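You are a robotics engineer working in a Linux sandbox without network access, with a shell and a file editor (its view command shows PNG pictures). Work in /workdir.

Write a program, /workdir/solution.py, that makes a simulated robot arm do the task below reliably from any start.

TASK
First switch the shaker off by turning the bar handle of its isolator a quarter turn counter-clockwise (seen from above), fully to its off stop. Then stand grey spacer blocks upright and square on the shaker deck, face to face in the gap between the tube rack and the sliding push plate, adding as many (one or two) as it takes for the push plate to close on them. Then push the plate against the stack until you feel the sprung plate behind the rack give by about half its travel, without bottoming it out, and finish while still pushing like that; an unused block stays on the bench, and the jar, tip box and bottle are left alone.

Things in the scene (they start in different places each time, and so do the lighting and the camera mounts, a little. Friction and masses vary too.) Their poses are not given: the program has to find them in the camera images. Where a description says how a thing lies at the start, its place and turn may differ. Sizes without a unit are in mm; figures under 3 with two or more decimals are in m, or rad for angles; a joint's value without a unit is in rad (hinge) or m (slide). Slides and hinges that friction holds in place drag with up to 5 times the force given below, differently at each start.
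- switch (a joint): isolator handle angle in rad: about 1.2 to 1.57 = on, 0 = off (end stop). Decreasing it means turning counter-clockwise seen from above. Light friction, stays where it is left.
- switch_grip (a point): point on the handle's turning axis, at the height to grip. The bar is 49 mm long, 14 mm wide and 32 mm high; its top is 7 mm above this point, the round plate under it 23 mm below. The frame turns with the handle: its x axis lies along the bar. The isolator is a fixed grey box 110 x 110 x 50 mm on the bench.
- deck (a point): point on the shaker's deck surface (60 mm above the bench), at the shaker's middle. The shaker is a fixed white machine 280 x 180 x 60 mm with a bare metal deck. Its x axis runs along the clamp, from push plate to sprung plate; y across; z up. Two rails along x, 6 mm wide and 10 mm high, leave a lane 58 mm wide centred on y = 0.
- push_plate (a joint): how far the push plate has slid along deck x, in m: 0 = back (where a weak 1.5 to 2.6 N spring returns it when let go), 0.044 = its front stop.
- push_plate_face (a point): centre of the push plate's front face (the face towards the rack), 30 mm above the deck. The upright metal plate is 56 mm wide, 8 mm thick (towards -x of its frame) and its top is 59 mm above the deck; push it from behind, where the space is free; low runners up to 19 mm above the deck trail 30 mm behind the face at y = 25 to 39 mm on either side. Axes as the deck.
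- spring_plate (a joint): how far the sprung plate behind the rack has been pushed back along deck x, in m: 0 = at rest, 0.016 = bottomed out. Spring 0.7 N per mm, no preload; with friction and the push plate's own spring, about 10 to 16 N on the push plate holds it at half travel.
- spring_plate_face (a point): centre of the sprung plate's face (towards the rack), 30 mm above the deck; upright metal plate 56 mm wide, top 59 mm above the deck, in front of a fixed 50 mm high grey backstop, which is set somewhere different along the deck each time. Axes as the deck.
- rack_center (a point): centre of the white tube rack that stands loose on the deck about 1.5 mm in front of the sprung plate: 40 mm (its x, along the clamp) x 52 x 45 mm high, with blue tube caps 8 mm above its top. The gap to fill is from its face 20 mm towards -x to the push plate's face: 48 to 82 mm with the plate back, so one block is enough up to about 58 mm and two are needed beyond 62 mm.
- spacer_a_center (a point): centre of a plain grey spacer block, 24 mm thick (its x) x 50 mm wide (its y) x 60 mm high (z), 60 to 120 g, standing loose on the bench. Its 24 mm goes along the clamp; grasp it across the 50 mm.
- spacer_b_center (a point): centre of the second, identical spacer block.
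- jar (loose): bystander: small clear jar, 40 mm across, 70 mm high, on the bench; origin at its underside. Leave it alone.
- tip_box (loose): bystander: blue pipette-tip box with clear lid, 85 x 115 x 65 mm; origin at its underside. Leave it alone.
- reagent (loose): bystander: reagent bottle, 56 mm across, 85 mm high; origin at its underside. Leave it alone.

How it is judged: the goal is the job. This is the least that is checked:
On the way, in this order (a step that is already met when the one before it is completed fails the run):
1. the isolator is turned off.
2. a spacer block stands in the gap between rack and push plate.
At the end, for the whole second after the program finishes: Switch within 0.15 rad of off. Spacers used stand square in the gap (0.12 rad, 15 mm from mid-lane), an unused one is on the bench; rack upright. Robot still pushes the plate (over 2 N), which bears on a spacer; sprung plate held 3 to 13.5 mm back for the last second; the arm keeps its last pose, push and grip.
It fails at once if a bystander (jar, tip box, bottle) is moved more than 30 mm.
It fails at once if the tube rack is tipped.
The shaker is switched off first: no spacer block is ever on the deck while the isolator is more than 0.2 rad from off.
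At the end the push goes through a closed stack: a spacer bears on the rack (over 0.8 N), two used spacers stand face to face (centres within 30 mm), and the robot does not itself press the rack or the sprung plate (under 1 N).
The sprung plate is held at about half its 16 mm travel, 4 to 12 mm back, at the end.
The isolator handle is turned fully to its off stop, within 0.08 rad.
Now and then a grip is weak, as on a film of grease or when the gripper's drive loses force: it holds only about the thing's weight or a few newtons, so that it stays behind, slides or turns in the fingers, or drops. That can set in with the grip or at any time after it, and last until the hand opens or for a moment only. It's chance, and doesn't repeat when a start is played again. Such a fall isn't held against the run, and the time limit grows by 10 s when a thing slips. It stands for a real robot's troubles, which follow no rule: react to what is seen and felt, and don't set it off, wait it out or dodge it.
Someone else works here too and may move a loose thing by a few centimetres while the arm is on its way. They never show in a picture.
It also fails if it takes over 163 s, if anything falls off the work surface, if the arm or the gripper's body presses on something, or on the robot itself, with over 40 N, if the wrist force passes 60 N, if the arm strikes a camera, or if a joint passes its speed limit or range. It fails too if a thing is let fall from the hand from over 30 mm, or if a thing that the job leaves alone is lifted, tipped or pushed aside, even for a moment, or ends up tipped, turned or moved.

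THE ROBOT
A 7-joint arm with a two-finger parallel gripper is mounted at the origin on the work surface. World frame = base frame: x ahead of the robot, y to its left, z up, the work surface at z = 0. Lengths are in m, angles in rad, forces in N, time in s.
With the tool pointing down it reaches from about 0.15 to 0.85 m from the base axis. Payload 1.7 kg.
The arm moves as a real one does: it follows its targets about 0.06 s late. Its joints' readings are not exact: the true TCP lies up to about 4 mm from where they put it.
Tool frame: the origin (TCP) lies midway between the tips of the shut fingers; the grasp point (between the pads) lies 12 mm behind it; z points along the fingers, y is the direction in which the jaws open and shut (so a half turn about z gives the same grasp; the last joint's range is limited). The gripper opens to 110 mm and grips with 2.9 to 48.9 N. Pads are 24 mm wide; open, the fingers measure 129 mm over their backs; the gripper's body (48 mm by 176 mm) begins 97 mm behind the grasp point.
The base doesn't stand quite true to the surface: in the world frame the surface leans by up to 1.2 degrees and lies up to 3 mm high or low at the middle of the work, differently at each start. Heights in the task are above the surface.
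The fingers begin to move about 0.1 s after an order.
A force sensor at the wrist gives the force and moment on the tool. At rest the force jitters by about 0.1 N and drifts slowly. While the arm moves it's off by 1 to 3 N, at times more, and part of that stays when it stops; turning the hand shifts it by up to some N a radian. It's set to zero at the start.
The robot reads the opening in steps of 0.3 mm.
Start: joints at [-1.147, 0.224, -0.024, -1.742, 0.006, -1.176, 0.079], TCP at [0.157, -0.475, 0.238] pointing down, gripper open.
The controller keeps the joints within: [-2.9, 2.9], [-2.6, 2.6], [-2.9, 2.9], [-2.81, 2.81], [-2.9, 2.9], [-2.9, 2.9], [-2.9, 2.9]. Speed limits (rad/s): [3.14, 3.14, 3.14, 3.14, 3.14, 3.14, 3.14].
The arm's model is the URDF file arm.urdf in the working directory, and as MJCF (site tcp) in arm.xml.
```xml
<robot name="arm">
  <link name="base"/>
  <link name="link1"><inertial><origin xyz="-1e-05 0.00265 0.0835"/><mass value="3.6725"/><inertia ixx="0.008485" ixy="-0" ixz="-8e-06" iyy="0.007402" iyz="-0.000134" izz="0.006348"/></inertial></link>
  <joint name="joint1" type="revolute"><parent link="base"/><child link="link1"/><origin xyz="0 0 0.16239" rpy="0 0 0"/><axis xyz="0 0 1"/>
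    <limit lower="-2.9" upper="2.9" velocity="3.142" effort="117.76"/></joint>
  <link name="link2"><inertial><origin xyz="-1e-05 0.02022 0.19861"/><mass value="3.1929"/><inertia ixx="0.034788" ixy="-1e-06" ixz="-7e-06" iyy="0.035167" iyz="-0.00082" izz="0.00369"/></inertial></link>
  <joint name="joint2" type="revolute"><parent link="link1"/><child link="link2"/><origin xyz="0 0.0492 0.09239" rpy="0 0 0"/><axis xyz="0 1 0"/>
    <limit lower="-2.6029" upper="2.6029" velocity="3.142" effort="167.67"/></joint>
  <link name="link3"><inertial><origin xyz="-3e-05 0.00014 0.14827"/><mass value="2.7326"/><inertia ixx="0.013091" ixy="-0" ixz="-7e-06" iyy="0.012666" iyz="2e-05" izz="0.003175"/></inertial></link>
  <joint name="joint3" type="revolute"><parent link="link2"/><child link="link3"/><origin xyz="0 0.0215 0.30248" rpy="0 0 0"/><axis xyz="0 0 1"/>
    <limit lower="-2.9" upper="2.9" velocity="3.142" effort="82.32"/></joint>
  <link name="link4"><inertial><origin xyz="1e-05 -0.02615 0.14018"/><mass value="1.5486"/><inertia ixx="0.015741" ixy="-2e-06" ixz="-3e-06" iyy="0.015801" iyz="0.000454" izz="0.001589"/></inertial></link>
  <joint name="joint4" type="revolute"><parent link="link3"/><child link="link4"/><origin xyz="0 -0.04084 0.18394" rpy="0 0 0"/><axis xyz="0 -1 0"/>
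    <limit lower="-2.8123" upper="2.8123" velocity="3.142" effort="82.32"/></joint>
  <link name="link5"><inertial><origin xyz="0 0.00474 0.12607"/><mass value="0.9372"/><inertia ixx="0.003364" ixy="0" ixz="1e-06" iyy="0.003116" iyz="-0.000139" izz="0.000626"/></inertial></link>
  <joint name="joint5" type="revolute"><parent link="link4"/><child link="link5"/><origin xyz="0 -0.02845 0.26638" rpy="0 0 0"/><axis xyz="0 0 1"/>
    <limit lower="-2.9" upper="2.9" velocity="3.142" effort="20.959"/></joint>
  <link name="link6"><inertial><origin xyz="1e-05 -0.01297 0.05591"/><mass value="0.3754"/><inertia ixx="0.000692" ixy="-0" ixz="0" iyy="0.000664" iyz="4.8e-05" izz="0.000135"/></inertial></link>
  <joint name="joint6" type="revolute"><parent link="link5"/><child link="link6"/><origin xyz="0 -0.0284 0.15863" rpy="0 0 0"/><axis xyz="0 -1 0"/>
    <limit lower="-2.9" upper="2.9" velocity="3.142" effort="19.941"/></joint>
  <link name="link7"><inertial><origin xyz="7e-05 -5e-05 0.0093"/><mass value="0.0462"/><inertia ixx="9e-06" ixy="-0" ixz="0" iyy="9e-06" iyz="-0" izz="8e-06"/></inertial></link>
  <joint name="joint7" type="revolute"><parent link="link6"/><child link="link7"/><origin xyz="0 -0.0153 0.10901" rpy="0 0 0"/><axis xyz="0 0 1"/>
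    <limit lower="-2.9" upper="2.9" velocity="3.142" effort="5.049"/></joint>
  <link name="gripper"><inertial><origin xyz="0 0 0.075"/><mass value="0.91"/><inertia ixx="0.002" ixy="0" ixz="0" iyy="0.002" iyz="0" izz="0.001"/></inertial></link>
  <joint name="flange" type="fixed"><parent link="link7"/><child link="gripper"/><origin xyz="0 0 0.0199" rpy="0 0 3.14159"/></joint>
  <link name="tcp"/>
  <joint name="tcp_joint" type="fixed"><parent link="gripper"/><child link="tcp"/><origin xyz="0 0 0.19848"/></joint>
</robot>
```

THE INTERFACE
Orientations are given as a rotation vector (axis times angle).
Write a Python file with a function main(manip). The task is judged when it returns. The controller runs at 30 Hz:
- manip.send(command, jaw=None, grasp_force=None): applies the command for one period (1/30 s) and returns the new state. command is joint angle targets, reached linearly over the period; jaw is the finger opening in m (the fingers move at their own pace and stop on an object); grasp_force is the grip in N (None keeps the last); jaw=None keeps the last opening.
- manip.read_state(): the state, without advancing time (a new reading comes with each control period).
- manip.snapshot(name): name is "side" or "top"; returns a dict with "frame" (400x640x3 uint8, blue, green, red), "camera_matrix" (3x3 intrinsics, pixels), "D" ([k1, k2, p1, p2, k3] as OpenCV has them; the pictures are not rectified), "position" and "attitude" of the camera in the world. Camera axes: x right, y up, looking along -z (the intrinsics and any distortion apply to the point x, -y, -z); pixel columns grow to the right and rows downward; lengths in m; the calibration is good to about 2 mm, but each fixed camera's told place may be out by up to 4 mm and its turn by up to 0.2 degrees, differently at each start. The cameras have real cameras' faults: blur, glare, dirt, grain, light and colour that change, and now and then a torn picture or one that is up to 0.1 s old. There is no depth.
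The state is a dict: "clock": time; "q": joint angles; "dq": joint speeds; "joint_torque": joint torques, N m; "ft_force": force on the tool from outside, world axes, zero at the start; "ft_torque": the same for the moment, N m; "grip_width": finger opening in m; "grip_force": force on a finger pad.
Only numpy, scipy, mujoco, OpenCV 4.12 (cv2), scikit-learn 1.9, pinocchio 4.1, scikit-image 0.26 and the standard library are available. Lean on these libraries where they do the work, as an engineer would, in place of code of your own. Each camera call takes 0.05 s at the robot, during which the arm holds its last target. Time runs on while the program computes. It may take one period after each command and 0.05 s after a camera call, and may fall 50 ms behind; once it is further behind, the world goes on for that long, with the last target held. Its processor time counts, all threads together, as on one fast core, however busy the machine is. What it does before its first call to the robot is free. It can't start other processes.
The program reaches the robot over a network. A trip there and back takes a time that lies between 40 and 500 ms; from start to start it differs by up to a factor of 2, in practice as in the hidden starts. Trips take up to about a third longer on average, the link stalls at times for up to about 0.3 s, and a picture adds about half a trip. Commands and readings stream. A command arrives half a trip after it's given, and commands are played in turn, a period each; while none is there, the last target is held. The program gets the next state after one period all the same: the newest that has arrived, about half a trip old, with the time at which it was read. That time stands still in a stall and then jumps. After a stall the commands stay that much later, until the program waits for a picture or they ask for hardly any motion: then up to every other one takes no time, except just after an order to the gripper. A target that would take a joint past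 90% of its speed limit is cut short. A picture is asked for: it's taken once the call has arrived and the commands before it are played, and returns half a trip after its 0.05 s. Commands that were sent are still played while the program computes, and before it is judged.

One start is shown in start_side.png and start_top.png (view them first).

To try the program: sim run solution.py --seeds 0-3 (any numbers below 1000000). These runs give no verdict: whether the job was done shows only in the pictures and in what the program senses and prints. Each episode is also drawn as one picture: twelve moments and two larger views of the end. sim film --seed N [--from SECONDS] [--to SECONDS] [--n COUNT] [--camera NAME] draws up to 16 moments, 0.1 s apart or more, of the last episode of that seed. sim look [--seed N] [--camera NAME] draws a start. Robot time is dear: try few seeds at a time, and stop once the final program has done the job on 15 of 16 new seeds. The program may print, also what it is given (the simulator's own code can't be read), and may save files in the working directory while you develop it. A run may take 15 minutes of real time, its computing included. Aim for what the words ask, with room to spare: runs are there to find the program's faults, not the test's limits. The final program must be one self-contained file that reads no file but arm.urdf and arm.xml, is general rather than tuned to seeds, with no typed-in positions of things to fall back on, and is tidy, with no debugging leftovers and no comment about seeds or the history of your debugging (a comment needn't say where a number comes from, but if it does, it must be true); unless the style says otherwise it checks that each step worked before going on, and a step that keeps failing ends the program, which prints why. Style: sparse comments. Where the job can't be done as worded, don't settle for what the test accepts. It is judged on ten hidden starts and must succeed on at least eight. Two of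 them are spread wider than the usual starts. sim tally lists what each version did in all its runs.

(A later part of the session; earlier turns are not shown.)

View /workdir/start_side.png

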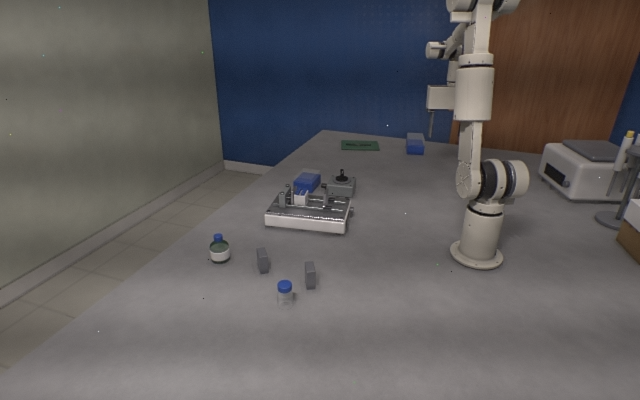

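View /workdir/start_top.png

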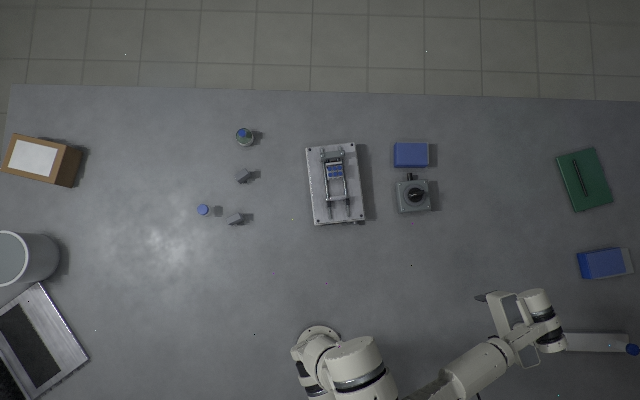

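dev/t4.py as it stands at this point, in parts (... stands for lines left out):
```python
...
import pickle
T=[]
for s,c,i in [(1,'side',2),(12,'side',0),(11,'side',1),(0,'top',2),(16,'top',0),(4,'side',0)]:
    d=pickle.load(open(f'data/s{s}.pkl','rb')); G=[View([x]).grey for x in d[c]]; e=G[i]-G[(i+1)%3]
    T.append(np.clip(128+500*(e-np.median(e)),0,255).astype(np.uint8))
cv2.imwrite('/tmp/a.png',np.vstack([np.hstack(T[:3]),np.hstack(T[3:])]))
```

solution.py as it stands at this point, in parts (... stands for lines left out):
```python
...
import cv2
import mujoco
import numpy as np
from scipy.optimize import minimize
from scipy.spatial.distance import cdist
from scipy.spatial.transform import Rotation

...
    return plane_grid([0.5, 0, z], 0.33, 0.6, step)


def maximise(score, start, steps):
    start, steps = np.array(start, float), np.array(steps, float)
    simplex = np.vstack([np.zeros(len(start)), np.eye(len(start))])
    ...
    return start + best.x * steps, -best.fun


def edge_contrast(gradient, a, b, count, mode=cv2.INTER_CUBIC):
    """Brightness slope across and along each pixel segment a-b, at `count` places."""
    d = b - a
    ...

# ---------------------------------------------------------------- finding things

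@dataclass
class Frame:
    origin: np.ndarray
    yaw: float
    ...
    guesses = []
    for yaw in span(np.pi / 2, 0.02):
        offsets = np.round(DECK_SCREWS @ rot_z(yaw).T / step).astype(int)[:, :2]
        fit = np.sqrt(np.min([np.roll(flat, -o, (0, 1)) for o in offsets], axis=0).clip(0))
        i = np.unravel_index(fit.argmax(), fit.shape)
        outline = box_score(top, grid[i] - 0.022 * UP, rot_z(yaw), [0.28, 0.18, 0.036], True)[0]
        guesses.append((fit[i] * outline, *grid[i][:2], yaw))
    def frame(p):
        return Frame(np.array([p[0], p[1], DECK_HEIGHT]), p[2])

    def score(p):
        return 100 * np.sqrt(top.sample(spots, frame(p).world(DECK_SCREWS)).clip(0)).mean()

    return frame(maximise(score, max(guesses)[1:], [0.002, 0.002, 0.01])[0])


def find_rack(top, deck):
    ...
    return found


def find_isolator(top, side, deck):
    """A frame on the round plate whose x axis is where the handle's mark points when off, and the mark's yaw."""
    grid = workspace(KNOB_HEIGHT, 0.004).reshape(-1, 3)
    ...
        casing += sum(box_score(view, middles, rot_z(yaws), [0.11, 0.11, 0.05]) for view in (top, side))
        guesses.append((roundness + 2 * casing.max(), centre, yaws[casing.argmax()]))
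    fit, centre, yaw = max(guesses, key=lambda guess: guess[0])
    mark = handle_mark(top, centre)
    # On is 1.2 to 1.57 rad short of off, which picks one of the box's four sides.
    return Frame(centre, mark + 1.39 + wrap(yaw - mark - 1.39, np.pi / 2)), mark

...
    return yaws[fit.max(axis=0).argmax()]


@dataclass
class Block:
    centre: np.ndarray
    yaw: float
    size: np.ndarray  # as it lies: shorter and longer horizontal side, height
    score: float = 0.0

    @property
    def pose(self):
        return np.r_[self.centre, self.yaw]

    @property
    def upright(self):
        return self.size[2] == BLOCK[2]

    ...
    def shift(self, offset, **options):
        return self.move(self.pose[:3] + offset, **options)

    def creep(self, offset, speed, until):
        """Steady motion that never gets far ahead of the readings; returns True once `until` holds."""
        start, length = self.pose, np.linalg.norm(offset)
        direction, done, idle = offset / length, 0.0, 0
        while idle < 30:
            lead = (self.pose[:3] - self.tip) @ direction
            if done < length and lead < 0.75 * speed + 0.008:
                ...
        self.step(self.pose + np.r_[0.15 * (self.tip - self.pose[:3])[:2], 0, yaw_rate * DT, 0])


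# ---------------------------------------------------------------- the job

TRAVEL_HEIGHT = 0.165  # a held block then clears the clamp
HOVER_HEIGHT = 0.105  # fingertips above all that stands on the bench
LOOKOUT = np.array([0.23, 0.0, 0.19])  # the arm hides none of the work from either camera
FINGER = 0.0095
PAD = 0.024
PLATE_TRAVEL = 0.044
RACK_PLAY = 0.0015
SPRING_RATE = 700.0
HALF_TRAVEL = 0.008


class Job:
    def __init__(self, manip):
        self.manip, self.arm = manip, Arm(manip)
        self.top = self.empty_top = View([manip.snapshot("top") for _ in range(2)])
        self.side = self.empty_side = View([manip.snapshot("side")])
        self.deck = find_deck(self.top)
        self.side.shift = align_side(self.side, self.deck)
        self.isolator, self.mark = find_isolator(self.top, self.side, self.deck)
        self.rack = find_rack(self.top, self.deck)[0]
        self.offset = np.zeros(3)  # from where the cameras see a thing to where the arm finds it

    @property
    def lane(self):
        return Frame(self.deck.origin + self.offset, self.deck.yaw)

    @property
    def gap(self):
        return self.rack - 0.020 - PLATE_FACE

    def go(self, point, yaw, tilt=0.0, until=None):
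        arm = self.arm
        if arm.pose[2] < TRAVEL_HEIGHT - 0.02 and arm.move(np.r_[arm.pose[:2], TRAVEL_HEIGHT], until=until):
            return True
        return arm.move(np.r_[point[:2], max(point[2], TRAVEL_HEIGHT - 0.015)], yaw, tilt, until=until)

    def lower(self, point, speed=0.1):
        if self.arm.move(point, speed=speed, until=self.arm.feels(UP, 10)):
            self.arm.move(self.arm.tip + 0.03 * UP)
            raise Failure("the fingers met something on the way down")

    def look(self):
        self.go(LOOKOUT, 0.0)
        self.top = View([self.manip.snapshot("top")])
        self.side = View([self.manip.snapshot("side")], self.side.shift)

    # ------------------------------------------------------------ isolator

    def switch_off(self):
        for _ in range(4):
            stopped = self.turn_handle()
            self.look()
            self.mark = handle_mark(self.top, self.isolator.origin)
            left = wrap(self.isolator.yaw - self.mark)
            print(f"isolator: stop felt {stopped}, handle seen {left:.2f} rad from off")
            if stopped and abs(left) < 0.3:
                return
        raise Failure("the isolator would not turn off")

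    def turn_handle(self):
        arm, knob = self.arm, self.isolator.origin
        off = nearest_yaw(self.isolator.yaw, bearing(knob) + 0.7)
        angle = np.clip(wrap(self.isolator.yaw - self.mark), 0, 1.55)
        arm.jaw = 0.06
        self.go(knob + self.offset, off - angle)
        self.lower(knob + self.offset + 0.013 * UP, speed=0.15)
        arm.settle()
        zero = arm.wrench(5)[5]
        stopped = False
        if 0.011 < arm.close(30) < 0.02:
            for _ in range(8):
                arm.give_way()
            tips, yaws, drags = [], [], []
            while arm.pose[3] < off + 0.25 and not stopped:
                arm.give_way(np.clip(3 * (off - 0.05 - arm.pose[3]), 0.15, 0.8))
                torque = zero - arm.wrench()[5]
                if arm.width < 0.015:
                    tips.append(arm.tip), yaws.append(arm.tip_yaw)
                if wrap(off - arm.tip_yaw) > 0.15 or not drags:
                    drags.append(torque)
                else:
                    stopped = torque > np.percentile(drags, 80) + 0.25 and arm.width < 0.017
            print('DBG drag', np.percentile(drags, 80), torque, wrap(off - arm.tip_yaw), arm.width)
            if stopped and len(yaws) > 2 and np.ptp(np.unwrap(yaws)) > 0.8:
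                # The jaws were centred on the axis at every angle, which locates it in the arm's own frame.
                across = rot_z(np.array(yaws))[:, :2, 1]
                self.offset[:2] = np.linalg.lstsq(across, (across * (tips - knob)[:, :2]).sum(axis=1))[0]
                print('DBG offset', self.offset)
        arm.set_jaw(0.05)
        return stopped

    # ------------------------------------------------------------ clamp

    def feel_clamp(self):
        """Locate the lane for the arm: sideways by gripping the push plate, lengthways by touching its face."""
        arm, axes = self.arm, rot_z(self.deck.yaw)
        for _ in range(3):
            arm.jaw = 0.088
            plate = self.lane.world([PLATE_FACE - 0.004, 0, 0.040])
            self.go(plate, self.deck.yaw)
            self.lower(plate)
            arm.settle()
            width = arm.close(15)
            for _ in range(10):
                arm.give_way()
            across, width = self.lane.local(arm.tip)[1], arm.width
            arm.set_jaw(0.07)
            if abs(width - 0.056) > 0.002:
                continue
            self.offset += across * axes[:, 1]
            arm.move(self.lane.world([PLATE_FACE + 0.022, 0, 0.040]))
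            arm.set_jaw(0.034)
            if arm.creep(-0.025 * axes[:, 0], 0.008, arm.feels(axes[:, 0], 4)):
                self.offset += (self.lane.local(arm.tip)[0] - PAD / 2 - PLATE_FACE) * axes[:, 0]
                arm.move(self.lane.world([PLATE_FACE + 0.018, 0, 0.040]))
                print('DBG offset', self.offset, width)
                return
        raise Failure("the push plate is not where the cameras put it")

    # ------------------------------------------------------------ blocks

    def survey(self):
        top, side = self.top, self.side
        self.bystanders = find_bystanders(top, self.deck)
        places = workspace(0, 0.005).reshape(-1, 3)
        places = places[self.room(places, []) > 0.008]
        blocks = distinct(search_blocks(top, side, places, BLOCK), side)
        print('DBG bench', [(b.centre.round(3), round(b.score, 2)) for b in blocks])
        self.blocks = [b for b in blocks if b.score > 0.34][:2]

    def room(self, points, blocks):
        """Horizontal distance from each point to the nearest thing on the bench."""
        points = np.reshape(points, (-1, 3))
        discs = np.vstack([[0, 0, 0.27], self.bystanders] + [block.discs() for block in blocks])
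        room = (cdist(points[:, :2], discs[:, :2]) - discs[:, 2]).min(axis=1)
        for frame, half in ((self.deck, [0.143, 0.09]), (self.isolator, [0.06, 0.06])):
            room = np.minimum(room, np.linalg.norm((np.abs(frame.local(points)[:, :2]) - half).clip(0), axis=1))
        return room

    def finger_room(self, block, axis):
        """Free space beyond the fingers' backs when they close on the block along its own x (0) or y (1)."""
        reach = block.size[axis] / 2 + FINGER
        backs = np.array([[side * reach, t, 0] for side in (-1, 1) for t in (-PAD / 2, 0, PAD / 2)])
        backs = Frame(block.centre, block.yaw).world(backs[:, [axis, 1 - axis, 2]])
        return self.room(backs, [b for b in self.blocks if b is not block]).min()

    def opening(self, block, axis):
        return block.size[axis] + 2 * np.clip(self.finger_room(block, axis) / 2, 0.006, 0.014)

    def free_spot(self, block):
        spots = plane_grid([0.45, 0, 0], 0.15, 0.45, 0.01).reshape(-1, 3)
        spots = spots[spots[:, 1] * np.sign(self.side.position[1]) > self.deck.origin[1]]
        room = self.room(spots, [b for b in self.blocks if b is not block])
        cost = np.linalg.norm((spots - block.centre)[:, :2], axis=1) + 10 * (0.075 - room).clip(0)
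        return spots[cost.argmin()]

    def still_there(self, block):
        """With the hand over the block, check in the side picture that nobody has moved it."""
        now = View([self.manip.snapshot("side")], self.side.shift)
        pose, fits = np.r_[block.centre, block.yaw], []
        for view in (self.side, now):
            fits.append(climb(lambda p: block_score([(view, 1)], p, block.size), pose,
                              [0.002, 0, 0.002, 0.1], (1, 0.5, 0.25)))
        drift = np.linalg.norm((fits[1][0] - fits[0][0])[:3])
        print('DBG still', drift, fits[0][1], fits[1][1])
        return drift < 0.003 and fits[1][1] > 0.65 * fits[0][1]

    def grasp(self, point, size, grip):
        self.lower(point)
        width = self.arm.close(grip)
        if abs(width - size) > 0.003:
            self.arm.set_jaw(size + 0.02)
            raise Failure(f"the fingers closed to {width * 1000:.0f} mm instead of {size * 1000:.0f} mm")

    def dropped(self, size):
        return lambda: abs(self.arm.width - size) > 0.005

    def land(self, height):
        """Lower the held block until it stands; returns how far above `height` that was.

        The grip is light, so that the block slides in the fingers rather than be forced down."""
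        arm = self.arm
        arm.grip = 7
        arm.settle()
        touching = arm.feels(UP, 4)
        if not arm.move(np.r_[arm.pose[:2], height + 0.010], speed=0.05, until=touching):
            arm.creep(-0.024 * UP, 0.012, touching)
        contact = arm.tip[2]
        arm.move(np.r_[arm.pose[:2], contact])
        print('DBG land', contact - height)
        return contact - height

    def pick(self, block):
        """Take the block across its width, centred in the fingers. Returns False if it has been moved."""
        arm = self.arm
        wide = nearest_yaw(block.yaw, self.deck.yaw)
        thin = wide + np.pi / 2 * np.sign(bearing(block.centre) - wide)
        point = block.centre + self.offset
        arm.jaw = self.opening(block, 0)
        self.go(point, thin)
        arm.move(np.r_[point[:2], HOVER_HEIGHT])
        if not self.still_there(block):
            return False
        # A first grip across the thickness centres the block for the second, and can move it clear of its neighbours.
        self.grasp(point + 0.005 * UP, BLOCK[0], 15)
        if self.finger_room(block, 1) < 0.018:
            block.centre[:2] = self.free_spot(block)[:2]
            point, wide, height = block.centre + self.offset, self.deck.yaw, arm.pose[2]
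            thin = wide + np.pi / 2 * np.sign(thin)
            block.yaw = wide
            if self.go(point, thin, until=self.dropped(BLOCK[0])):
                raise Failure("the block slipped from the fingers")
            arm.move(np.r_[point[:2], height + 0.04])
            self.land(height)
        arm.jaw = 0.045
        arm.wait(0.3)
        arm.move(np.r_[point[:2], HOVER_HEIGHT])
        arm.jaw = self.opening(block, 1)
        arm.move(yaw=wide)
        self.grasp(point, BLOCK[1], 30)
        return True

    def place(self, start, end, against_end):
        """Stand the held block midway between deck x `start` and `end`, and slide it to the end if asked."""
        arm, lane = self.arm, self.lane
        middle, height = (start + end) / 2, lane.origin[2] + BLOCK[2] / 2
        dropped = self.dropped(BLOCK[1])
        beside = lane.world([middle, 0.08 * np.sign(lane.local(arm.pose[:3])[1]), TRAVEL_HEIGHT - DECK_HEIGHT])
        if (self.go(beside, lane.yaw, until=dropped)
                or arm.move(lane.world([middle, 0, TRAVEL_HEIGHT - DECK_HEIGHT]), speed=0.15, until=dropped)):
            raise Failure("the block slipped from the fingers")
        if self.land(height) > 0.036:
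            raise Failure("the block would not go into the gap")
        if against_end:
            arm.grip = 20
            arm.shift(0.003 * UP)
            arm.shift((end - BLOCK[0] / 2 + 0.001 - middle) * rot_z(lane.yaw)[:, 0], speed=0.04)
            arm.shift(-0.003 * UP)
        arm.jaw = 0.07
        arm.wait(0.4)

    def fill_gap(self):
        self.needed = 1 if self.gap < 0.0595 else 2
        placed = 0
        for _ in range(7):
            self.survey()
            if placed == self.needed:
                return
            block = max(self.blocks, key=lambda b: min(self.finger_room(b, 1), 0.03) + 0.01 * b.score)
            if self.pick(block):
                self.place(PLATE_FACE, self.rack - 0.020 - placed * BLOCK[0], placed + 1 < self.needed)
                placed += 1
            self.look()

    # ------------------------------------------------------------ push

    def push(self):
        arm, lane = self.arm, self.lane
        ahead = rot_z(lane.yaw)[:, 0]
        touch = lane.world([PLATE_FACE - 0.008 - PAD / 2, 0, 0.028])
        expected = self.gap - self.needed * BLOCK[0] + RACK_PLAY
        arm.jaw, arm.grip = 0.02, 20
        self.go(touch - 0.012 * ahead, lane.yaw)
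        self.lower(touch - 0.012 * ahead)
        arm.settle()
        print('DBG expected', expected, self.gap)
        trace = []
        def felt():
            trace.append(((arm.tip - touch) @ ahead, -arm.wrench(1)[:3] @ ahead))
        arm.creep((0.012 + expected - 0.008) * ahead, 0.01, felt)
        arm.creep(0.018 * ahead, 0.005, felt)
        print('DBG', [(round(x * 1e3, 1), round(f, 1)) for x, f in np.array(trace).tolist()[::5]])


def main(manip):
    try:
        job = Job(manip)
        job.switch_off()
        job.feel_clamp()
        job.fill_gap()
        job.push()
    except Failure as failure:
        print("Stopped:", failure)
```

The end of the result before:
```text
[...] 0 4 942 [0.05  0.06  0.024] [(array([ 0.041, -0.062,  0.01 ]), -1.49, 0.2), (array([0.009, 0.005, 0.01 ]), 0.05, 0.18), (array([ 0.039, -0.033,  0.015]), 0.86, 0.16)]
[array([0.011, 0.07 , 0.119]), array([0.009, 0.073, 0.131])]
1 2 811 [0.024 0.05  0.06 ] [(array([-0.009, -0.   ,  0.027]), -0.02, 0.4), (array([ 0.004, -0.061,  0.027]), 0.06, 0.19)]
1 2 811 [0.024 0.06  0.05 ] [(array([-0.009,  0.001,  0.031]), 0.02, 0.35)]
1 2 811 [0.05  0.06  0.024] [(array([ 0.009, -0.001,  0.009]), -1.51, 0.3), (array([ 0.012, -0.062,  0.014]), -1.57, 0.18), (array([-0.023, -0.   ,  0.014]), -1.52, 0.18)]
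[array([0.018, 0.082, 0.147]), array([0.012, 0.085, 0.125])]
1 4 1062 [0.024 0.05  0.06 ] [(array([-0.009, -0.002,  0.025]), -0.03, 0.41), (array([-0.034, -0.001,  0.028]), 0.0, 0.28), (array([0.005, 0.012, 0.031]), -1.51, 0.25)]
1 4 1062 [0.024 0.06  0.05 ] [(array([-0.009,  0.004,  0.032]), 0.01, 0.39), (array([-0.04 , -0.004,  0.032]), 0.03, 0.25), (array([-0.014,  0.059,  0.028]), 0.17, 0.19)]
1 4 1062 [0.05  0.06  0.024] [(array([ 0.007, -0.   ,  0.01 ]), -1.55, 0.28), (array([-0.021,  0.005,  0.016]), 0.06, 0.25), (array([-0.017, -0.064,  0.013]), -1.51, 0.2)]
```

```bash
cd /workdir; python - <<'E'
s=open('solution.py').read()

# deck: tolerate one faint screw, and take the direction from the rack
s=s.replace('''        fit = np.sqrt(np.min([np.roll(flat, -o, (0, 1)) for o in offsets], axis=0).clip(0))
''','''        fit = np.sqrt(np.sort([np.roll(flat, -o, (0, 1)) for o in offsets], axis=0)[:2].clip(0)).sum(axis=0)
''')
s=s.replace('''    return frame(maximise(score, max(guesses)[1:], [0.002, 0.002, 0.01])[0])
''','''    x, y, yaw = maximise(score, max(guesses)[1:], [0.002, 0.002, 0.01])[0]
    return max(frame([x, y, yaw]), frame([x, y, wrap(yaw + np.pi)]), key=lambda deck: find_rack(top, deck)[1])
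''')
a=s.index("def maximise"); b=s.index("def edge_contrast")
s=s[:a]+s[b:]
a=s.index("def climb"); b=s.index("def find_isolator"); helpers=s[a:b]; s=s[:a]+s[b:]
s=s.replace("def edge_contrast",helpers+"def edge_contrast")
s=s.replace("from scipy.optimize import minimize\n","")
s=s.replace('''    def score(p):
        return 100 * np.sqrt(top.sample(spots, frame(p).world(DECK_SCREWS)).clip(0)).mean()

    x, y, yaw = maximise(score, max(guesses)[1:], [0.002, 0.002, 0.01])[0]
''','''    def score(rows):
        return np.sqrt(top.sample(spots, np.array([frame(p).world(DECK_SCREWS) for p in rows])).clip(0)).sum(axis=1)

    (x, y, yaw), _ = climb(score, np.array(max(guesses)[1:]), [0.002, 0.002, 0.012], (1, 0.5, 0.5, 0.25, 0.12, 0.06))
''')
s=s.replace('''    mark = handle_mark(top, centre)
''','''    if fit < 2.8:
        raise Failure("the isolator is not to be seen")
    mark = handle_mark(top, centre)
''')
a=s.index("# ---------------------------------------------------------------- the job")
s=s[:a]+'''# ---------------------------------------------------------------- the job

TRAVEL_HEIGHT = 0.165  # a held block then clears the clamp
HOVER_HEIGHT = 0.110  # fingertips above whatever stands on the same surface
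LOOKOUT = np.array([0.23, 0.0, 0.19])  # the arm hides none of the work from either camera
FINGER = 0.0095
PAD = 0.024
LEAN = np.pi / 4
PLATE_TRAVEL = 0.044
RACK_PLAY = 0.0015
SPRING_RATE = 700.0
HALF_TRAVEL = 0.008


def retry(step, times, recover):
    for _ in range(times - 1):
        try:
            return step()
        except Failure as failure:
            print(f"Trying again: {failure}")
            recover()
    return step()


class Job:
    def __init__(self, manip):
        self.manip, self.arm = manip, Arm(manip)
        self.top = self.side = self.deck = self.isolator = self.mark = self.rack = None
        self.offset = np.zeros(3)  # from where the cameras see a thing to where the arm finds it
        self.reference, self.first_seen = [], []  # pictures and blocks before any block was touched
        self.blocks, self.bystanders = [], np.zeros((0, 3))
        self.stack = []  # deck x of the blocks standing in the gap
        self.held = self.doubted = None

    def run(self):
        retry(self.find_fixtures, 3, lambda: None)
        retry(self.switch_off, 4, self.look)
        self.find_blocks()
        retry(self.feel_clamp, 3, self.look)
        retry(self.clamp, 6, self.regroup)

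    def clamp(self):
        for _ in range(8):
            if len(self.stack) >= self.needed and not any(block.on_deck for block in self.blocks):
                return self.push()
            self.handle_block()
            self.regroup()
        raise Failure("the blocks keep ending up out of place")

    def regroup(self):
        if self.held and not self.dropped():
            self.set_aside(self.held)
        self.held = None
        self.look()
        self.track_blocks()

    @property
    def lane(self):
        return Frame(self.deck.origin + self.offset, self.deck.yaw)

    @property
    def gap(self):
        return self.rack - 0.020 - PLATE_FACE

    @property
    def needed(self):
        return 1 if self.gap < 0.0595 else 2

    def go(self, point, yaw, tilt=0.0, until=None):
        """Rise, then travel to above `point`."""
        arm = self.arm
        if arm.pose[2] < TRAVEL_HEIGHT - 0.005 and arm.move(np.r_[arm.pose[:2], TRAVEL_HEIGHT], until=until):
            return True
        return arm.move(np.r_[point[:2], max(point[2], TRAVEL_HEIGHT)], yaw, tilt, until=until)

    def lower(self, point, speed=0.1):
        if self.arm.move(point, speed=speed, until=self.arm.feels(UP, 10)):
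            self.arm.move(self.arm.tip + 0.03 * UP)
            raise Failure("the fingers met something on the way down")

    # ------------------------------------------------------------ looking

    def picture(self, name, count=1):
        shift = self.side.shift if name == "side" and self.side else (0, 0)
        return View([self.manip.snapshot(name) for _ in range(count)], shift)

    def look(self):
        self.go(LOOKOUT, 0.0)
        self.top, self.side = self.picture("top", 2), self.picture("side")

    @property
    def views(self):
        return [(self.top, 0.4), (self.side, 0.6)]

    def find_fixtures(self):
        self.top, self.side = self.picture("top", 2), self.picture("side")
        self.deck = find_deck(self.top)
        self.rack, blueness = find_rack(self.top, self.deck)
        if blueness < 0.1 or not 0.043 < self.gap < 0.087:
            raise Failure("the shaker and its rack are not to be seen")
        self.side.shift += align_side(self.side, self.deck)
        self.isolator, self.mark = find_isolator(self.top, self.side, self.deck)
        print(f"gap {self.gap * 1000:.1f} mm: {self.needed} block(s)")

    def bench_places(self):
        self.bystanders = find_bystanders(self.top, self.deck)
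        places = workspace(0, 0.005).reshape(-1, 3)
        for view in (self.top, self.side):
            places = places[view.sample(view.busy, places + 0.02 * UP) > 0.011]
        return places[self.room(places, []) > 0.008]

    def find_blocks(self):
        blocks = distinct(search_blocks(self.views, self.bench_places(), BLOCK, 8), self.side)
        self.blocks = [block for block in blocks if block.score > 0.3][:2]
        self.reference, self.first_seen = self.views, [block.pose for block in self.blocks]
        print('DBG first', [(b.centre, round(b.score, 2)) for b in blocks])

    def track_blocks(self):
        """Find the blocks outside the stack: where they first stood, or wherever the pictures have changed."""
        found = [refine_block(self.views, pose, BLOCK) for pose in self.first_seen]
        deck_places = self.deck.world(plane_grid(0, 0.135, 0.085, 0.004).reshape(-1, 3))
        changes = [(view, change(view, earlier)) for (view, _), (earlier, _) in zip(self.views, self.reference)]
        for places in (self.bench_places(), deck_places):
            for view, changed in changes:
                if len(places):
                    places = places[view.sample(changed, places + 0.02 * UP) > 0.012]
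            for size in (BLOCK, BLOCK[[0, 2, 1]], BLOCK[[1, 2, 0]]):
                found += search_blocks(self.views, places, size, 4, self.reference)
        stacked = self.deck.world([[x, 0, BLOCK[2] / 2] for x in self.stack + [np.inf]][:-1] or np.zeros((0, 3)))
        for block in found:
            block.score -= 0 if block.upright else 0.02
        found = [b for b in found if (np.linalg.norm(stacked - b.centre, axis=1) > 0.02).all()]
        found = distinct(found, self.side)
        print('DBG track', [(b.centre, b.size[2], round(b.score, 2)) for b in found[:4]])
        found = [b for b in found if b.score > (0.33 if b.on_deck and self.stack else 0.27)]
        self.blocks = []
        for block in found[:2 - len(self.stack)]:
            x, y, _ = self.deck.local(block.centre)
            if (block.upright and PLATE_FACE < x < self.rack and abs(y) < 0.007
                    and abs(wrap(block.yaw - self.deck.yaw, np.pi)) < 0.2):
                self.stack.append(x)
            else:
                self.blocks.append(block)

    def check_unmoved(self, block):
        """With the hand above the block, see in the side picture that nobody has rearranged things."""
        now = self.picture("side")
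        views, steps = [(now, 1)], [0.002, 0, 0.002, 0.1]
        seen, before = climb(lambda p: block_score([(self.side, 1)], p, block.size), block.pose, steps, (1, 0.5, 0.25))
        pose, score = climb(lambda p: block_score(views, p, block.size), seen, steps, (1, 0.5, 0.25))
        places = plane_grid(block.centre - block.size[2] / 2 * UP, 0.06, 0.06, 0.005).reshape(-1, 3)
        rivals = [b.score for b in search_blocks(views, places, block.size, 2, [(self.side, 1)])
                  if np.linalg.norm(now.project(b.centre) - now.project(pose[:3])) > 1.5]
        new_blue = cv2.GaussianBlur(now.blue - self.side.blue.clip(0), (0, 0), 2)
        new_blue = now.sample(new_blue, places + 0.04 * UP).max()
        print('DBG still', np.linalg.norm((pose - seen)[:3]), before, score, rivals, new_blue)
        # A second doubt about the same place means that the hand itself spoils the picture.
        if self.doubted is not None and np.linalg.norm(self.doubted - block.centre) < 0.005:
            return
        if np.linalg.norm((pose - seen)[:3]) > 0.0035 or score < max([0.45 * before] + rivals) or new_blue > 0.2:
            self.doubted = block.centre.copy()
            raise Failure("something has been moved")

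    # ------------------------------------------------------------ isolator

    def switch_off(self):
        self.mark = handle_mark(self.top, self.isolator.origin)
        self.turn_handle()
        self.look()
        left = wrap(self.isolator.yaw - handle_mark(self.top, self.isolator.origin))
        if abs(left) > 0.35:
            raise Failure(f"the handle is seen {left:.2f} rad from off")
        print(f"isolator at its stop, seen {left:.2f} rad from off")

    def turn_handle(self):
        arm, knob = self.arm, self.isolator.origin
        off = nearest_yaw(self.isolator.yaw, bearing(knob) + 0.7)
        start = off - np.clip(wrap(self.isolator.yaw - self.mark), 0, 1.55)
        arm.jaw = 0.06
        self.go(knob + self.offset, start)
        self.lower(knob + self.offset + 0.013 * UP, speed=0.15)
        arm.settle()
        zero, stopped = arm.wrench(5)[5], False
        tips, yaws, drags = [], [], []
        if 0.011 < arm.close(30) < 0.02:
            for _ in range(8):
                arm.give_way()
            while arm.pose[3] < off + 0.25 and arm.width < 0.02 and not stopped:
                arm.give_way(np.clip(3 * (off - 0.05 - arm.pose[3]), 0.15, 0.8))
                torque = zero - arm.wrench()[5]
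                if arm.width < 0.015:
                    tips.append(arm.tip)
                    yaws.append(arm.tip_yaw)
                if wrap(off - arm.tip_yaw) > 0.12 or not drags:
                    drags.append(torque)
                else:
                    stopped = torque > np.percentile(drags, 80) + 0.25 and arm.width < 0.016
            print('DBG drag', np.percentile(drags, 80), torque, wrap(off - arm.tip_yaw), arm.width)
        arm.set_jaw(0.05)
        if len(yaws) > 2 and np.ptp(np.unwrap(yaws)) > 0.8:
            # The jaws were centred on the axis at every angle, which locates it in the arm's own frame.
            across = rot_z(np.array(yaws))[:, :2, 1]
            self.offset[:2] = np.linalg.lstsq(across, (across * (tips - knob)[:, :2]).sum(axis=1))[0]
            print('DBG offset', self.offset)
        if not stopped:
            raise Failure("the handle's off stop was not felt")

    # ------------------------------------------------------------ room to work

    def room(self, points, blocks, on_deck=False):
        """Horizontal distance from each point to the nearest thing that stands on the bench or deck."""
        points = np.reshape(points, (-1, 3))
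        discs = np.vstack([[0, 0, 0.25], self.bystanders] + [block.discs() for block in blocks])
        room = (cdist(points[:, :2], discs[:, :2]) - discs[:, 2]).min(axis=1)
        boxes = [(self.deck, 0, [0.143, 0.09]), (self.isolator, 0, [0.06, 0.06])]
        if on_deck:
            boxes = [(self.deck, PLATE_FACE - 0.015, [0.015, 0.039]), (self.deck, self.rack, [0.02, 0.026]),
                     (self.deck, self.rack + 0.048, [0.028, 0.042])]
            boxes += [(self.deck, x, BLOCK[:2] / 2) for x in self.stack]
        for frame, x, half in boxes:
            beyond = np.abs(frame.local(points)[:, :2] - [x, 0]) - half
            room = np.minimum(room, np.linalg.norm(beyond.clip(0), axis=1) + beyond.max(axis=1).clip(None, 0))
        return room

    def others(self, block):
        return [other for other in self.blocks if other is not block]

    def finger_room(self, block, axis):
        """Free space behind the fingers when they close on the block along its own x (0) or y (1)."""
        reach = block.size[axis] / 2 + FINGER
        backs = np.array([[side * reach, t, 0] for side in (-1, 1) for t in (-PAD / 2, 0, PAD / 2)])
        backs = Frame(block.centre, block.yaw).world(backs[:, [axis, 1 - axis, 2]])
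        return self.room(backs, self.others(block), block.on_deck).min()

    def opening(self, block, axis):
        return block.size[axis] + 2 * np.clip(self.finger_room(block, axis) / 2, 0.006, 0.014)

    def free_spot(self, block, radius):
        """The nearest place with `radius` of free bench round it, on the side camera's side of the shaker."""
        spots = workspace(0, 0.01).reshape(-1, 3)
        near_side = (spots[:, 1] - self.deck.origin[1]) * self.side.position[1] > 0
        spots = spots[near_side & (np.linalg.norm(spots, axis=1) < 0.68) & (spots[:, 0] > 0.28)]
        cramped = (radius - self.room(spots, self.others(block))).clip(0)
        return spots[(np.linalg.norm((spots - block.centre)[:, :2], axis=1) + 10 * cramped).argmin()]

    # ------------------------------------------------------------ handling blocks

    def handle_block(self):
        """Take the next step towards a full stack and an otherwise empty deck."""
        strays = [block for block in self.blocks if block.on_deck]
        if strays:
            return self.relocate(strays[0])
        if self.stack and self.stack[0] < self.rack - 0.020 - BLOCK[0] / 2 - 0.002:
            return self.advance_first()
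        if not self.blocks:
            raise Failure("no spacer block is to be seen")
        block = max(self.blocks, key=lambda b: b.upright + 10 * min(self.finger_room(b, 1), 0.025) + b.score)
        if not block.upright:
            return self.stand_up(block)
        if self.finger_room(block, 0) < 0.012 and self.finger_room(block, 1) > self.finger_room(block, 0):
            return self.relocate(block)
        self.pick(block)
        self.place()

    def hover(self, block, axis, yaw):
        point = block.centre + self.offset
        self.arm.jaw = self.opening(block, axis)
        self.go(point, yaw)
        self.arm.move(np.r_[point[:2], HOVER_HEIGHT + block.on_deck * 0.04])
        self.check_unmoved(block)

    def grasp(self, block, axis, point, grip=30):
        self.lower(point)
        width = self.arm.close(grip)
        if abs(width - block.size[axis]) > 0.003:
            self.arm.set_jaw(width + 0.015)
            raise Failure(f"the fingers closed to {width * 1000:.0f} mm, not {block.size[axis] * 1000:.0f} mm")
        self.held = block
        block.grip_width, block.grip_height = width, point[2] - block.centre[2] + block.size[2] / 2

    def release(self):
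        self.arm.jaw, self.held = self.held.grip_width + 0.02, None
        self.arm.wait(0.4)

    def dropped(self):
        return abs(self.arm.width - self.held.grip_width) > 0.004

    def check_held(self):
        if self.dropped():
            raise Failure("the block slipped from the fingers")

    def land(self, surface):
        """Lower the held block until it stands. The grip is light, so it slides rather than being forced down."""
        arm, height = self.arm, surface + self.held.grip_height
        self.check_held()
        arm.grip = 7
        arm.settle()
        touching = arm.feels(UP, 4)

        def done():
            return touching() or self.dropped()

        if not arm.move(np.r_[arm.pose[:2], height + 0.04], speed=0.035, until=done):
            arm.wait_for(done, 0.4) or arm.creep(-0.054 * UP, 0.01, done)
        contact = arm.tip[2]
        arm.move(np.r_[arm.pose[:2], contact])
        arm.grip = 20
        print('DBG land', contact - height, touching())
        self.check_held()
        if contact > height + 0.036:
            raise Failure("the block met something on the way down")

    def set_aside(self, block, yaw=None, tilt=0.0, radius=0.08):
        """Stand the held block on free bench."""
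        spot = self.free_spot(block, radius)
        if yaw is None:
            yaw = nearest_yaw(bearing(spot) + np.pi / 2 * (not block.upright), self.arm.pose[3])
        bench = 0.0 if block.on_deck else block.centre[2] - block.size[2] / 2
        self.go(spot + self.offset, yaw, tilt, until=self.dropped)
        self.check_held()
        self.arm.move(np.r_[self.arm.pose[:2], bench + block.grip_height + 0.045], speed=0.2)
        self.land(bench)
        self.release()
        block.centre = spot + (bench + block.size[2] / 2) * UP

    def relocate(self, block):
        axis = max((0, 1), key=lambda axis: self.finger_room(block, axis))
        if self.finger_room(block, axis) < 0.001:
            raise Failure("there is no room to grasp a block")
        self.hover(block, axis, nearest_yaw(block.yaw + np.pi / 2 * (1 - axis), bearing(block.centre)))
        self.grasp(block, axis, block.centre + self.offset + (0.005 if block.size[2] < 0.03 else 0) * UP)
        self.set_aside(block, radius=0.11)

    def stand_up(self, block):
        """Grasp a toppled block with the hand leaning one way, and set it down leaning the other."""
        yaw = nearest_yaw(block.yaw + np.pi / 2, bearing(block.centre))
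        outline = np.array([[x, k * y, 0] for x, y in ((0.04, 0.04), (0.08, 0.09), (0.12, 0.09)) for k in span(1, 0.5)])

        def hand_room(side):
            return self.room(Frame(block.centre, yaw).world(outline * side), self.others(block)).min()

        side = max((-1, 1), key=hand_room)
        if hand_room(side) < 0.005 or self.finger_room(block, 0) < 0.012:
            return self.relocate(block)
        self.hover(block, 0, yaw)
        self.arm.move(tilt=side * LEAN)
        self.grasp(block, 0, block.centre + self.offset + (0.005 if block.size[2] < 0.03 else 0) * UP)
        block.grip_height = BLOCK[2] / 2
        spot = self.free_spot(block, 0.12)
        self.set_aside(block, nearest_yaw(bearing(spot) + np.pi / 2, yaw), -side * LEAN, 0.12)

    def pick(self, block):
        """Take the block across its width. A first grip across its thickness centres it for that."""
        arm = self.arm
        wide = nearest_yaw(block.yaw, self.deck.yaw)
        turn = np.copysign(np.pi / 2, bearing(block.centre) - wide)
        self.hover(block, 0, wide + turn)
        self.grasp(block, 0, block.centre + self.offset + 0.005 * UP, grip=20)
        if self.finger_room(block, 1) < 0.018:
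            block.yaw = wide = self.deck.yaw
            self.set_aside(block, wide + turn)
        else:
            self.release()
        arm.move(np.r_[arm.pose[:2], HOVER_HEIGHT])
        arm.jaw = self.opening(block, 1)
        arm.move(yaw=wide)
        self.grasp(block, 1, block.centre + self.offset)

    def place(self):
        """Stand the held block in the middle of what is left of the gap, coming in from the side."""
        arm, lane = self.arm, self.lane
        end = min([self.rack - 0.020] + [x - BLOCK[0] / 2 for x in self.stack])
        middle, above = (PLATE_FACE + end) / 2, TRAVEL_HEIGHT - DECK_HEIGHT
        beside = lane.world([middle, np.copysign(0.08, lane.local(arm.pose[:3])[1]), above])
        if not self.go(beside, lane.yaw, until=self.dropped):
            arm.move(lane.world([middle, 0, above]), speed=0.15, until=self.dropped)
        self.land(lane.origin[2])
        self.seat()

    def seat(self):
        """Let go of the block in the gap; the first of two goes up against the rack to leave room."""
        arm, lane = self.arm, self.lane
        if len(self.stack) + 1 < self.needed:
            arm.shift(0.003 * UP)
            arm.move(lane.world([self.rack - 0.019 - BLOCK[0] / 2, 0, lane.local(arm.pose[:3])[2]]), speed=0.04)
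            arm.shift(-0.003 * UP)
        self.stack.append(lane.local(arm.pose[:3])[0])
        self.release()

    def advance_first(self):
        block = Block(self.deck.world([self.stack.pop(), 0, BLOCK[2] / 2]), self.deck.yaw, BLOCK)
        self.arm.jaw = 0.076
        self.go(block.centre + self.offset, self.deck.yaw)
        self.grasp(block, 1, block.centre + self.offset)
        self.seat()

    # ------------------------------------------------------------ clamp

    def feel_clamp(self):
        """Locate the lane for the arm: sideways by gripping the push plate, lengthways by touching its face."""
        arm, (ahead, left, _) = self.arm, rot_z(self.deck.yaw).T
        plate = self.lane.world([PLATE_FACE - 0.004, 0, 0.040])
        arm.jaw = 0.088
        self.go(plate, self.deck.yaw)
        self.lower(plate)
        arm.settle()
        arm.close(15)
        for _ in range(10):
            arm.give_way()
        across, width = self.lane.local(arm.tip)[1], arm.width
        arm.set_jaw(0.07)
        if abs(width - 0.056) > 0.002:
            raise Failure("the fingers did not close on the push plate")
        self.offset += across * left
        arm.move(self.lane.world([PLATE_FACE + 0.022, 0, 0.040]))
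        arm.set_jaw(0.034)
        touched = arm.creep(-0.025 * ahead, 0.008, arm.feels(ahead, 4))
        if touched:
            self.offset += (self.lane.local(arm.tip)[0] - PAD / 2 - PLATE_FACE) * ahead
        arm.move(self.lane.world([PLATE_FACE + 0.018, 0, 0.040]))
        print('DBG offset', self.offset, width)
        if not touched:
            raise Failure("the push plate's face was not felt")

    def push(self):
        arm, ahead = self.arm, rot_z(self.deck.yaw)[:, 0]
        behind = self.lane.world([PLATE_FACE - 0.008 - PAD / 2, 0, 0.028])
        closed = self.gap - len(self.stack) * BLOCK[0] + RACK_PLAY
        trace = []

        def travel():
            return (arm.tip - behind) @ ahead

        def force():
            return (zero - arm.wrench()[:3]) @ ahead

        def jammed():
            trace.append((travel(), force()))
            return force() > 20

        def advance(to, speed):
            length = to - (arm.pose[:3] - behind) @ ahead
            return arm.creep(length * ahead, speed, jammed, linger=0.7)

        def give_up(reason):
            arm.move(behind - 0.012 * ahead, speed=0.05)
            self.stack = []
            raise Failure(reason)

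        arm.jaw, arm.grip = 0.02, 20
        self.go(behind - 0.012 * ahead, self.deck.yaw)
        self.lower(behind - 0.012 * ahead)
        arm.settle()
        zero = arm.wrench(5)[:3]
        if advance(closed - 0.006, 0.012) or advance(closed + 0.005, 0.005):
            give_up("the push plate jammed")
        sliding = np.median([f for x, f in trace if closed - 0.007 < x < closed - 0.0025])
        give = (force() - sliding) / SPRING_RATE
        felt = travel() - give
        print('DBG closed', closed, felt, give, sliding)
        if give < 0.001 or abs(felt - closed) > 0.005:
            give_up("the sprung plate was not felt where the stack should close")
        # Friction makes the spring seem to start early, so the measured gap has an equal say.
        closed = (closed + felt) / 2
        target = min(closed + HALF_TRAVEL, PLATE_TRAVEL - 0.0007)
        for _ in range(4):
            if target - travel() > 0.0003 and arm.creep((target - travel()) * ahead, 0.005, jammed, linger=0.8):
                give_up("the push plate jammed")
        print('DBG', [(round(x * 1e3, 1), round(f, 1)) for x, f in np.array(trace).tolist()[::8]])
        give = (force() - sliding) / SPRING_RATE
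        if not 0.0045 < give < 0.0125:
            give_up(f"the push of {force():.1f} N does not match half travel")
        print(f"holding {force():.1f} N: the sprung plate is back {(travel() - closed) * 1000:.1f} mm "
              f"by travel, {give * 1000:.1f} mm by force")


def main(manip):
    try:
        Job(manip).run()
    except Failure as failure:
        print(f"Stopped: {failure}")
'''
s=s.replace('''    score: float = 0.0
''','''    score: float = 0.0
    grip_width: float = 0.0
    grip_height: float = 0.0  # of the fingertips above its underside

    @property
    def on_deck(self):
        return self.centre[2] - self.size[2] / 2 > DECK_HEIGHT / 2
''').replace("@dataclass\nclass Block","@dataclass(eq=False)\nclass Block")
s=s.replace("def creep(self, offset, speed, until):","def creep(self, offset, speed, until, linger=1.0):").replace("while idle < 30:","while idle * DT < linger:")
s=s.replace('''self.deck.world([[x, 0, BLOCK[2] / 2] for x in self.stack + [np.inf]][:-1] or np.zeros((0, 3)))''','''self.deck.world(np.outer(self.stack, [1, 0, 0]) + BLOCK[2] / 2 * UP)''')
open('solution.py','w').write(s)
E
cat > dev/t6.py <<'E'
import sys; sys.path.insert(0,'.')
from solution import *
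import pickle,time
np.set_printoptions(precision=3,suppress=True,legacy='1.25')
q0=np.array([-1.147, 0.224, -0.024, -1.742, 0.006, -1.176, 0.079])
class M:
    def __init__(s,d): s.d=d; s.i=0
    def read_state(s): return dict(q=q0,grip_width=.11)
    def snapshot(s,n): s.i+=1; return s.d[n][s.i%len(s.d[n])]
for s in range(20):
    j=Job(M(pickle.load(open(f'data/s{s}.pkl','rb')))); j.find_fixtures(); j.find_blocks(); 
    print(s,j.deck,[(round(j.finger_room(b,0),3),round(j.finger_room(b,1),3)) for b in j.blocks])
a=j.arm
for p in ([.3,.2],[.4,.45],[.6,.3],[.7,.2],[.3,.55]):
  for dy in (0,.8,1.57,-1.57):
    for t in (-LEAN,LEAN):
        q=q0; st=np.r_[a.pose]; g=np.r_[p,.02,bearing(p)+dy,t]; mid=np.r_[p,.16,g[3],0]; mx=0
        try:
            for x in np.linspace(st,mid,20): q=a.inverse(x,q)
            for x in np.linspace(mid,g,20): q2=a.inverse(x,q); mx=max(mx,abs(q2-q).max()); q=q2
            if mx>.15: print(p,dy,t,q,mx)
        except Failure as f: print(p,dy,t,f)
E
python dev/t6.py
```

```text
gap 75.8 mm: 2 block(s)
DBG first [(array([0.414, 0.177, 0.032]), 0.46), (array([0.467, 0.388, 0.035]), 0.38), (array([0.462, 0.187, 0.033]), 0.26), (array([0.478, 0.359, 0.036]), 0.23), (array([ 0.599, -0.131,  0.034]), 0.2)]
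0 Frame(origin=array([ 0.583, -0.022,  0.06 ]), yaw=-0.27128) [(0.068, 0.069), (0.05, 0.048)]
gap 59.8 mm: 2 block(s)
DBG first [(array([0.446, 0.323, 0.031]), 0.45), (array([0.645, 0.251, 0.029]), 0.37), (array([ 0.633, -0.034,  0.027]), 0.29), (array([0.416, 0.035, 0.028]), 0.25), (array([ 0.441, -0.093,  0.028]), 0.25)]
1 Frame(origin=array([0.568, 0.052, 0.06 ]), yaw=0.252) [(0.022, 0.031), (0.045, 0.036)]
gap 68.2 mm: 2 block(s)
DBG first [(array([0.444, 0.398, 0.037]), 0.46), (array([0.529, 0.239, 0.033]), 0.45), (array([ 0.362, -0.366,  0.035]), 0.22), (array([0.437, 0.373, 0.034]), 0.21), (array([ 0.293, -0.455,  0.025]), 0.2), (array([0.508, 0.161, 0.026]), 0.2), (array([0.504, 0.212, 0.033]), 0.19)]
2 Frame(origin=array([ 0.561, -0.021,  0.06 ]), yaw=-0.22956) [(0.128, 0.113), (0.065, 0.079)]
gap 49.8 mm: 1 block(s)
DBG first [(array([0.361, 0.354, 0.028]), 0.5), (array([0.415, 0.476, 0.028]), 0.5), (array([ 0.611, -0.131,  0.023]), 0.29), (array([0.644, 0.077, 0.03 ]), 0.2), (array([ 0.393, -0.011,  0.032]), 0.17)]
3 Frame(origin=array([ 0.545, -0.03 ,  0.06 ]), yaw=0.04456) [(0.084, 0.07), (0.086, 0.07)]
gap 69.4 mm: 2 block(s)
DBG first [(array([0.399, 0.367, 0.031]), 0.51), (array([0.56 , 0.399, 0.028]), 0.46), (array([0.615, 0.404, 0.032]), 0.25), (array([0.6  , 0.434, 0.033]), 0.24), (array([ 0.602, -0.115,  0.024]), 0.22), (array([ 0.434, -0.485,  0.035]), 0.2)]
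4 Frame(origin=array([0.595, 0.001, 0.06 ]), yaw=-0.24072) [(0.109, 0.11), (0.059, 0.075)]
gap 49.0 mm: 1 block(s)
DBG first [(array([0.574, 0.325, 0.035]), 0.45), (array([0.533, 0.241, 0.035]), 0.43), (array([0.577, 0.238, 0.031]), 0.25), (array([ 0.65 , -0.083,  0.024]), 0.21)]
5 Frame(origin=array([0.588, 0.029, 0.06 ]), yaw=-0.12228) [(0.039, 0.035), (0.063, 0.039)]
gap 82.6 mm: 2 block(s)
DBG first [(array([0.535, 0.168, 0.027]), 0.46), (array([0.509, 0.447, 0.031]), 0.42), (array([0.588, 0.161, 0.035]), 0.28), (array([0.465, 0.092, 0.031]), 0.26), (array([0.584, 0.187, 0.034]), 0.25), (array([ 0.6  , -0.121,  0.03 ]), 0.24)]
6 Frame(origin=array([ 0.572, -0.018,  0.06 ]), yaw=-0.06956000000000001) [(0.069, 0.075), (0.139, 0.119)]
gap 57.8 mm: 1 block(s)
DBG first [(array([0.47 , 0.311, 0.03 ]), 0.52), (array([0.356, 0.36 , 0.031]), 0.5), (array([0.309, 0.338, 0.036]), 0.25), (array([0.349, 0.381, 0.034]), 0.24), (array([0.645, 0.215, 0.031]), 0.22), (array([0.391, 0.379, 0.033]), 0.22), (array([0.302, 0.365, 0.029]), 0.22), (array([0.505, 0.315, 0.029]), 0.21)]
7 Frame(origin=array([0.577, 0.037, 0.06 ]), yaw=-0.151) [(0.058, 0.04), (0.09, 0.07)]
gap 77.4 mm: 2 block(s)
DBG first [(array([0.456, 0.277, 0.026]), 0.42), (array([0.552, 0.227, 0.026]), 0.42), (array([0.538, 0.147, 0.029]), 0.28), (array([0.5  , 0.258, 0.022]), 0.27), (array([0.618, 0.157, 0.027]), 0.22), (array([ 0.651, -0.059,  0.027]), 0.21)]
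8 Frame(origin=array([0.561, 0.047, 0.06 ]), yaw=0.16) [(0.064, 0.052), (0.055, 0.053)]
gap 72.6 mm: 2 block(s)
DBG first [(array([0.483, 0.21 , 0.03 ]), 0.43), (array([0.553, 0.257, 0.027]), 0.41), (array([0.498, 0.166, 0.026]), 0.3), (array([0.55 , 0.171, 0.031]), 0.25), (array([ 0.675, -0.11 ,  0.025]), 0.25), (array([0.525, 0.209, 0.028]), 0.23), (array([ 0.614, -0.315,  0.029]), 0.21)]
9 Frame(origin=array([ 0.598, -0.02 ,  0.06 ]), yaw=0.157) [(0.046, 0.034), (0.036, 0.041)]
gap 65.8 mm: 2 block(s)
DBG first [(array([0.447, 0.273, 0.034]), 0.46), (array([0.541, 0.369, 0.033]), 0.39), (array([0.456, 0.246, 0.033]), 0.26), (array([ 0.594, -0.166,  0.028]), 0.22), (array([ 0.622, -0.164,  0.031]), 0.21), (array([ 0.446, -0.262,  0.029]), 0.21)]
10 Frame(origin=array([ 0.599, -0.031,  0.06 ]), yaw=-0.203) [(0.075, 0.074), (0.061, 0.051)]
gap 53.0 mm: 1 block(s)
DBG first [(array([0.509, 0.34 , 0.028]), 0.47), (array([0.332, 0.356, 0.029]), 0.44), (array([0.532, 0.347, 0.03 ]), 0.3), (array([0.536, 0.367, 0.025]), 0.24), (array([ 0.342, -0.251,  0.035]), 0.22)]
11 Frame(origin=array([ 0.543, -0.   ,  0.06 ]), yaw=-0.26228) [(0.064, 0.067), (0.133, 0.144)]
gap 59.4 mm: 1 block(s)
DBG first [(array([0.49 , 0.41 , 0.036]), 0.51), (array([0.527, 0.28 , 0.036]), 0.48), (array([0.479, 0.431, 0.031]), 0.32), (array([ 0.334, -0.5  ,  0.035]), 0.29), (array([0.513, 0.309, 0.035]), 0.25)]
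12 Frame(origin=array([0.556, 0.048, 0.06 ]), yaw=-0.18) [(0.091, 0.087), (0.078, 0.072)]
gap 51.8 mm: 1 block(s)
DBG first [(array([0.564, 0.275, 0.031]), 0.54), (array([0.472, 0.251, 0.031]), 0.37), (array([0.511, 0.247, 0.03 ]), 0.27), (array([ 0.681, -0.081,  0.027]), 0.21), (array([ 0.627, -0.074,  0.035]), 0.17)]
13 Frame(origin=array([0.596, 0.036, 0.06 ]), yaw=-0.13472) [(0.049, 0.06), (0.031, 0.041)]
gap 70.2 mm: 2 block(s)
DBG first [(array([0.403, 0.319, 0.027]), 0.47), (array([0.431, 0.401, 0.03 ]), 0.42), (array([0.42 , 0.036, 0.031]), 0.29), (array([0.456, 0.068, 0.029]), 0.28), (array([0.597, 0.095, 0.03 ]), 0.25), (array([0.391, 0.031, 0.026]), 0.21)]
14 Frame(origin=array([ 0.587, -0.01 ,  0.06 ]), yaw=0.20372) [(0.038, 0.054), (0.051, 0.037)]
gap 67.4 mm: 2 block(s)
DBG first [(array([0.559, 0.179, 0.031]), 0.42), (array([0.368, 0.207, 0.027]), 0.41), (array([ 0.562, -0.321,  0.022]), 0.28), (array([0.547, 0.209, 0.032]), 0.22), (array([ 0.45, -0.13,  0.03]), 0.2)]
15 Frame(origin=array([0.58 , 0.034, 0.06 ]), yaw=-0.25328) [(0.024, 0.033), (0.087, 0.1)]
gap 69.0 mm: 2 block(s)
DBG first [(array([0.461, 0.459, 0.025]), 0.47), (array([0.476, 0.172, 0.027]), 0.43), (array([0.674, 0.086, 0.032]), 0.29), (array([0.462, 0.101, 0.029]), 0.26), (array([0.556, 0.094, 0.03 ]), 0.24), (array([0.528, 0.203, 0.026]), 0.2)]
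16 Frame(origin=array([ 0.573, -0.01 ,  0.06 ]), yaw=-0.08656000000000001) [(0.136, 0.144), (0.059, 0.049)]
gap 55.4 mm: 1 block(s)
DBG first [(array([0.493, 0.268, 0.033]), 0.46), (array([0.448, 0.142, 0.029]), 0.45), (array([0.461, 0.105, 0.027]), 0.28)]
17 Frame(origin=array([ 0.586, -0.03 ,  0.06 ]), yaw=-0.07244) [(0.086, 0.063), (0.051, 0.064)]
gap 80.2 mm: 2 block(s)
DBG first [(array([0.36 , 0.327, 0.027]), 0.42), (array([0.631, 0.248, 0.032]), 0.41), (array([ 0.604, -0.12 ,  0.035]), 0.25), (array([0.389, 0.164, 0.035]), 0.24), (array([ 0.745, -0.369,  0.026]), 0.23), (array([0.414, 0.317, 0.035]), 0.2)]
18 Frame(origin=array([0.564, 0.023, 0.06 ]), yaw=-0.23399999999999999) [(0.148, 0.16), (0.042, 0.029)]
gap 57.4 mm: 1 block(s)
DBG first [(array([0.385, 0.283, 0.026]), 0.48), (array([0.568, 0.216, 0.029]), 0.43), (array([0.469, 0.177, 0.034]), 0.31), (array([0.419, 0.306, 0.034]), 0.29), (array([ 0.387, -0.299,  0.03 ]), 0.24)]
19 Frame(origin=array([0.568, 0.047, 0.06 ]), yaw=-0.24144) [(0.032, 0.027), (0.063, 0.04)]
[0.3, 0.2] 0 -0.7853981633974483 pose [ 0.3    0.2    0.079  0.588 -0.455] is out of reach
[0.3, 0.2] 0.8 -0.7853981633974483 pose [ 0.3    0.2    0.02   1.388 -0.785] is out of reach
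[0.3, 0.2] -1.57 -0.7853981633974483 pose [ 0.3    0.2    0.02  -0.982 -0.785] is out of reach
[0.4, 0.45] 0 -0.7853981633974483 pose [ 0.4    0.45   0.064  0.844 -0.537] is out of reach
[0.6, 0.3] 0 -0.7853981633974483 pose [ 0.6    0.3    0.057  0.464 -0.579] is out of reach
[0.7, 0.2] 0 -0.7853981633974483 pose [ 0.7    0.2    0.049  0.278 -0.62 ] is out of reach
[0.7, 0.2] 0 0.7853981633974483 pose [0.7   0.2   0.049 0.278 0.62 ] is out of reach
[0.3, 0.55] 0 -0.7853981633974483 pose [ 0.3    0.55   0.064  1.071 -0.537] is out of reach
```

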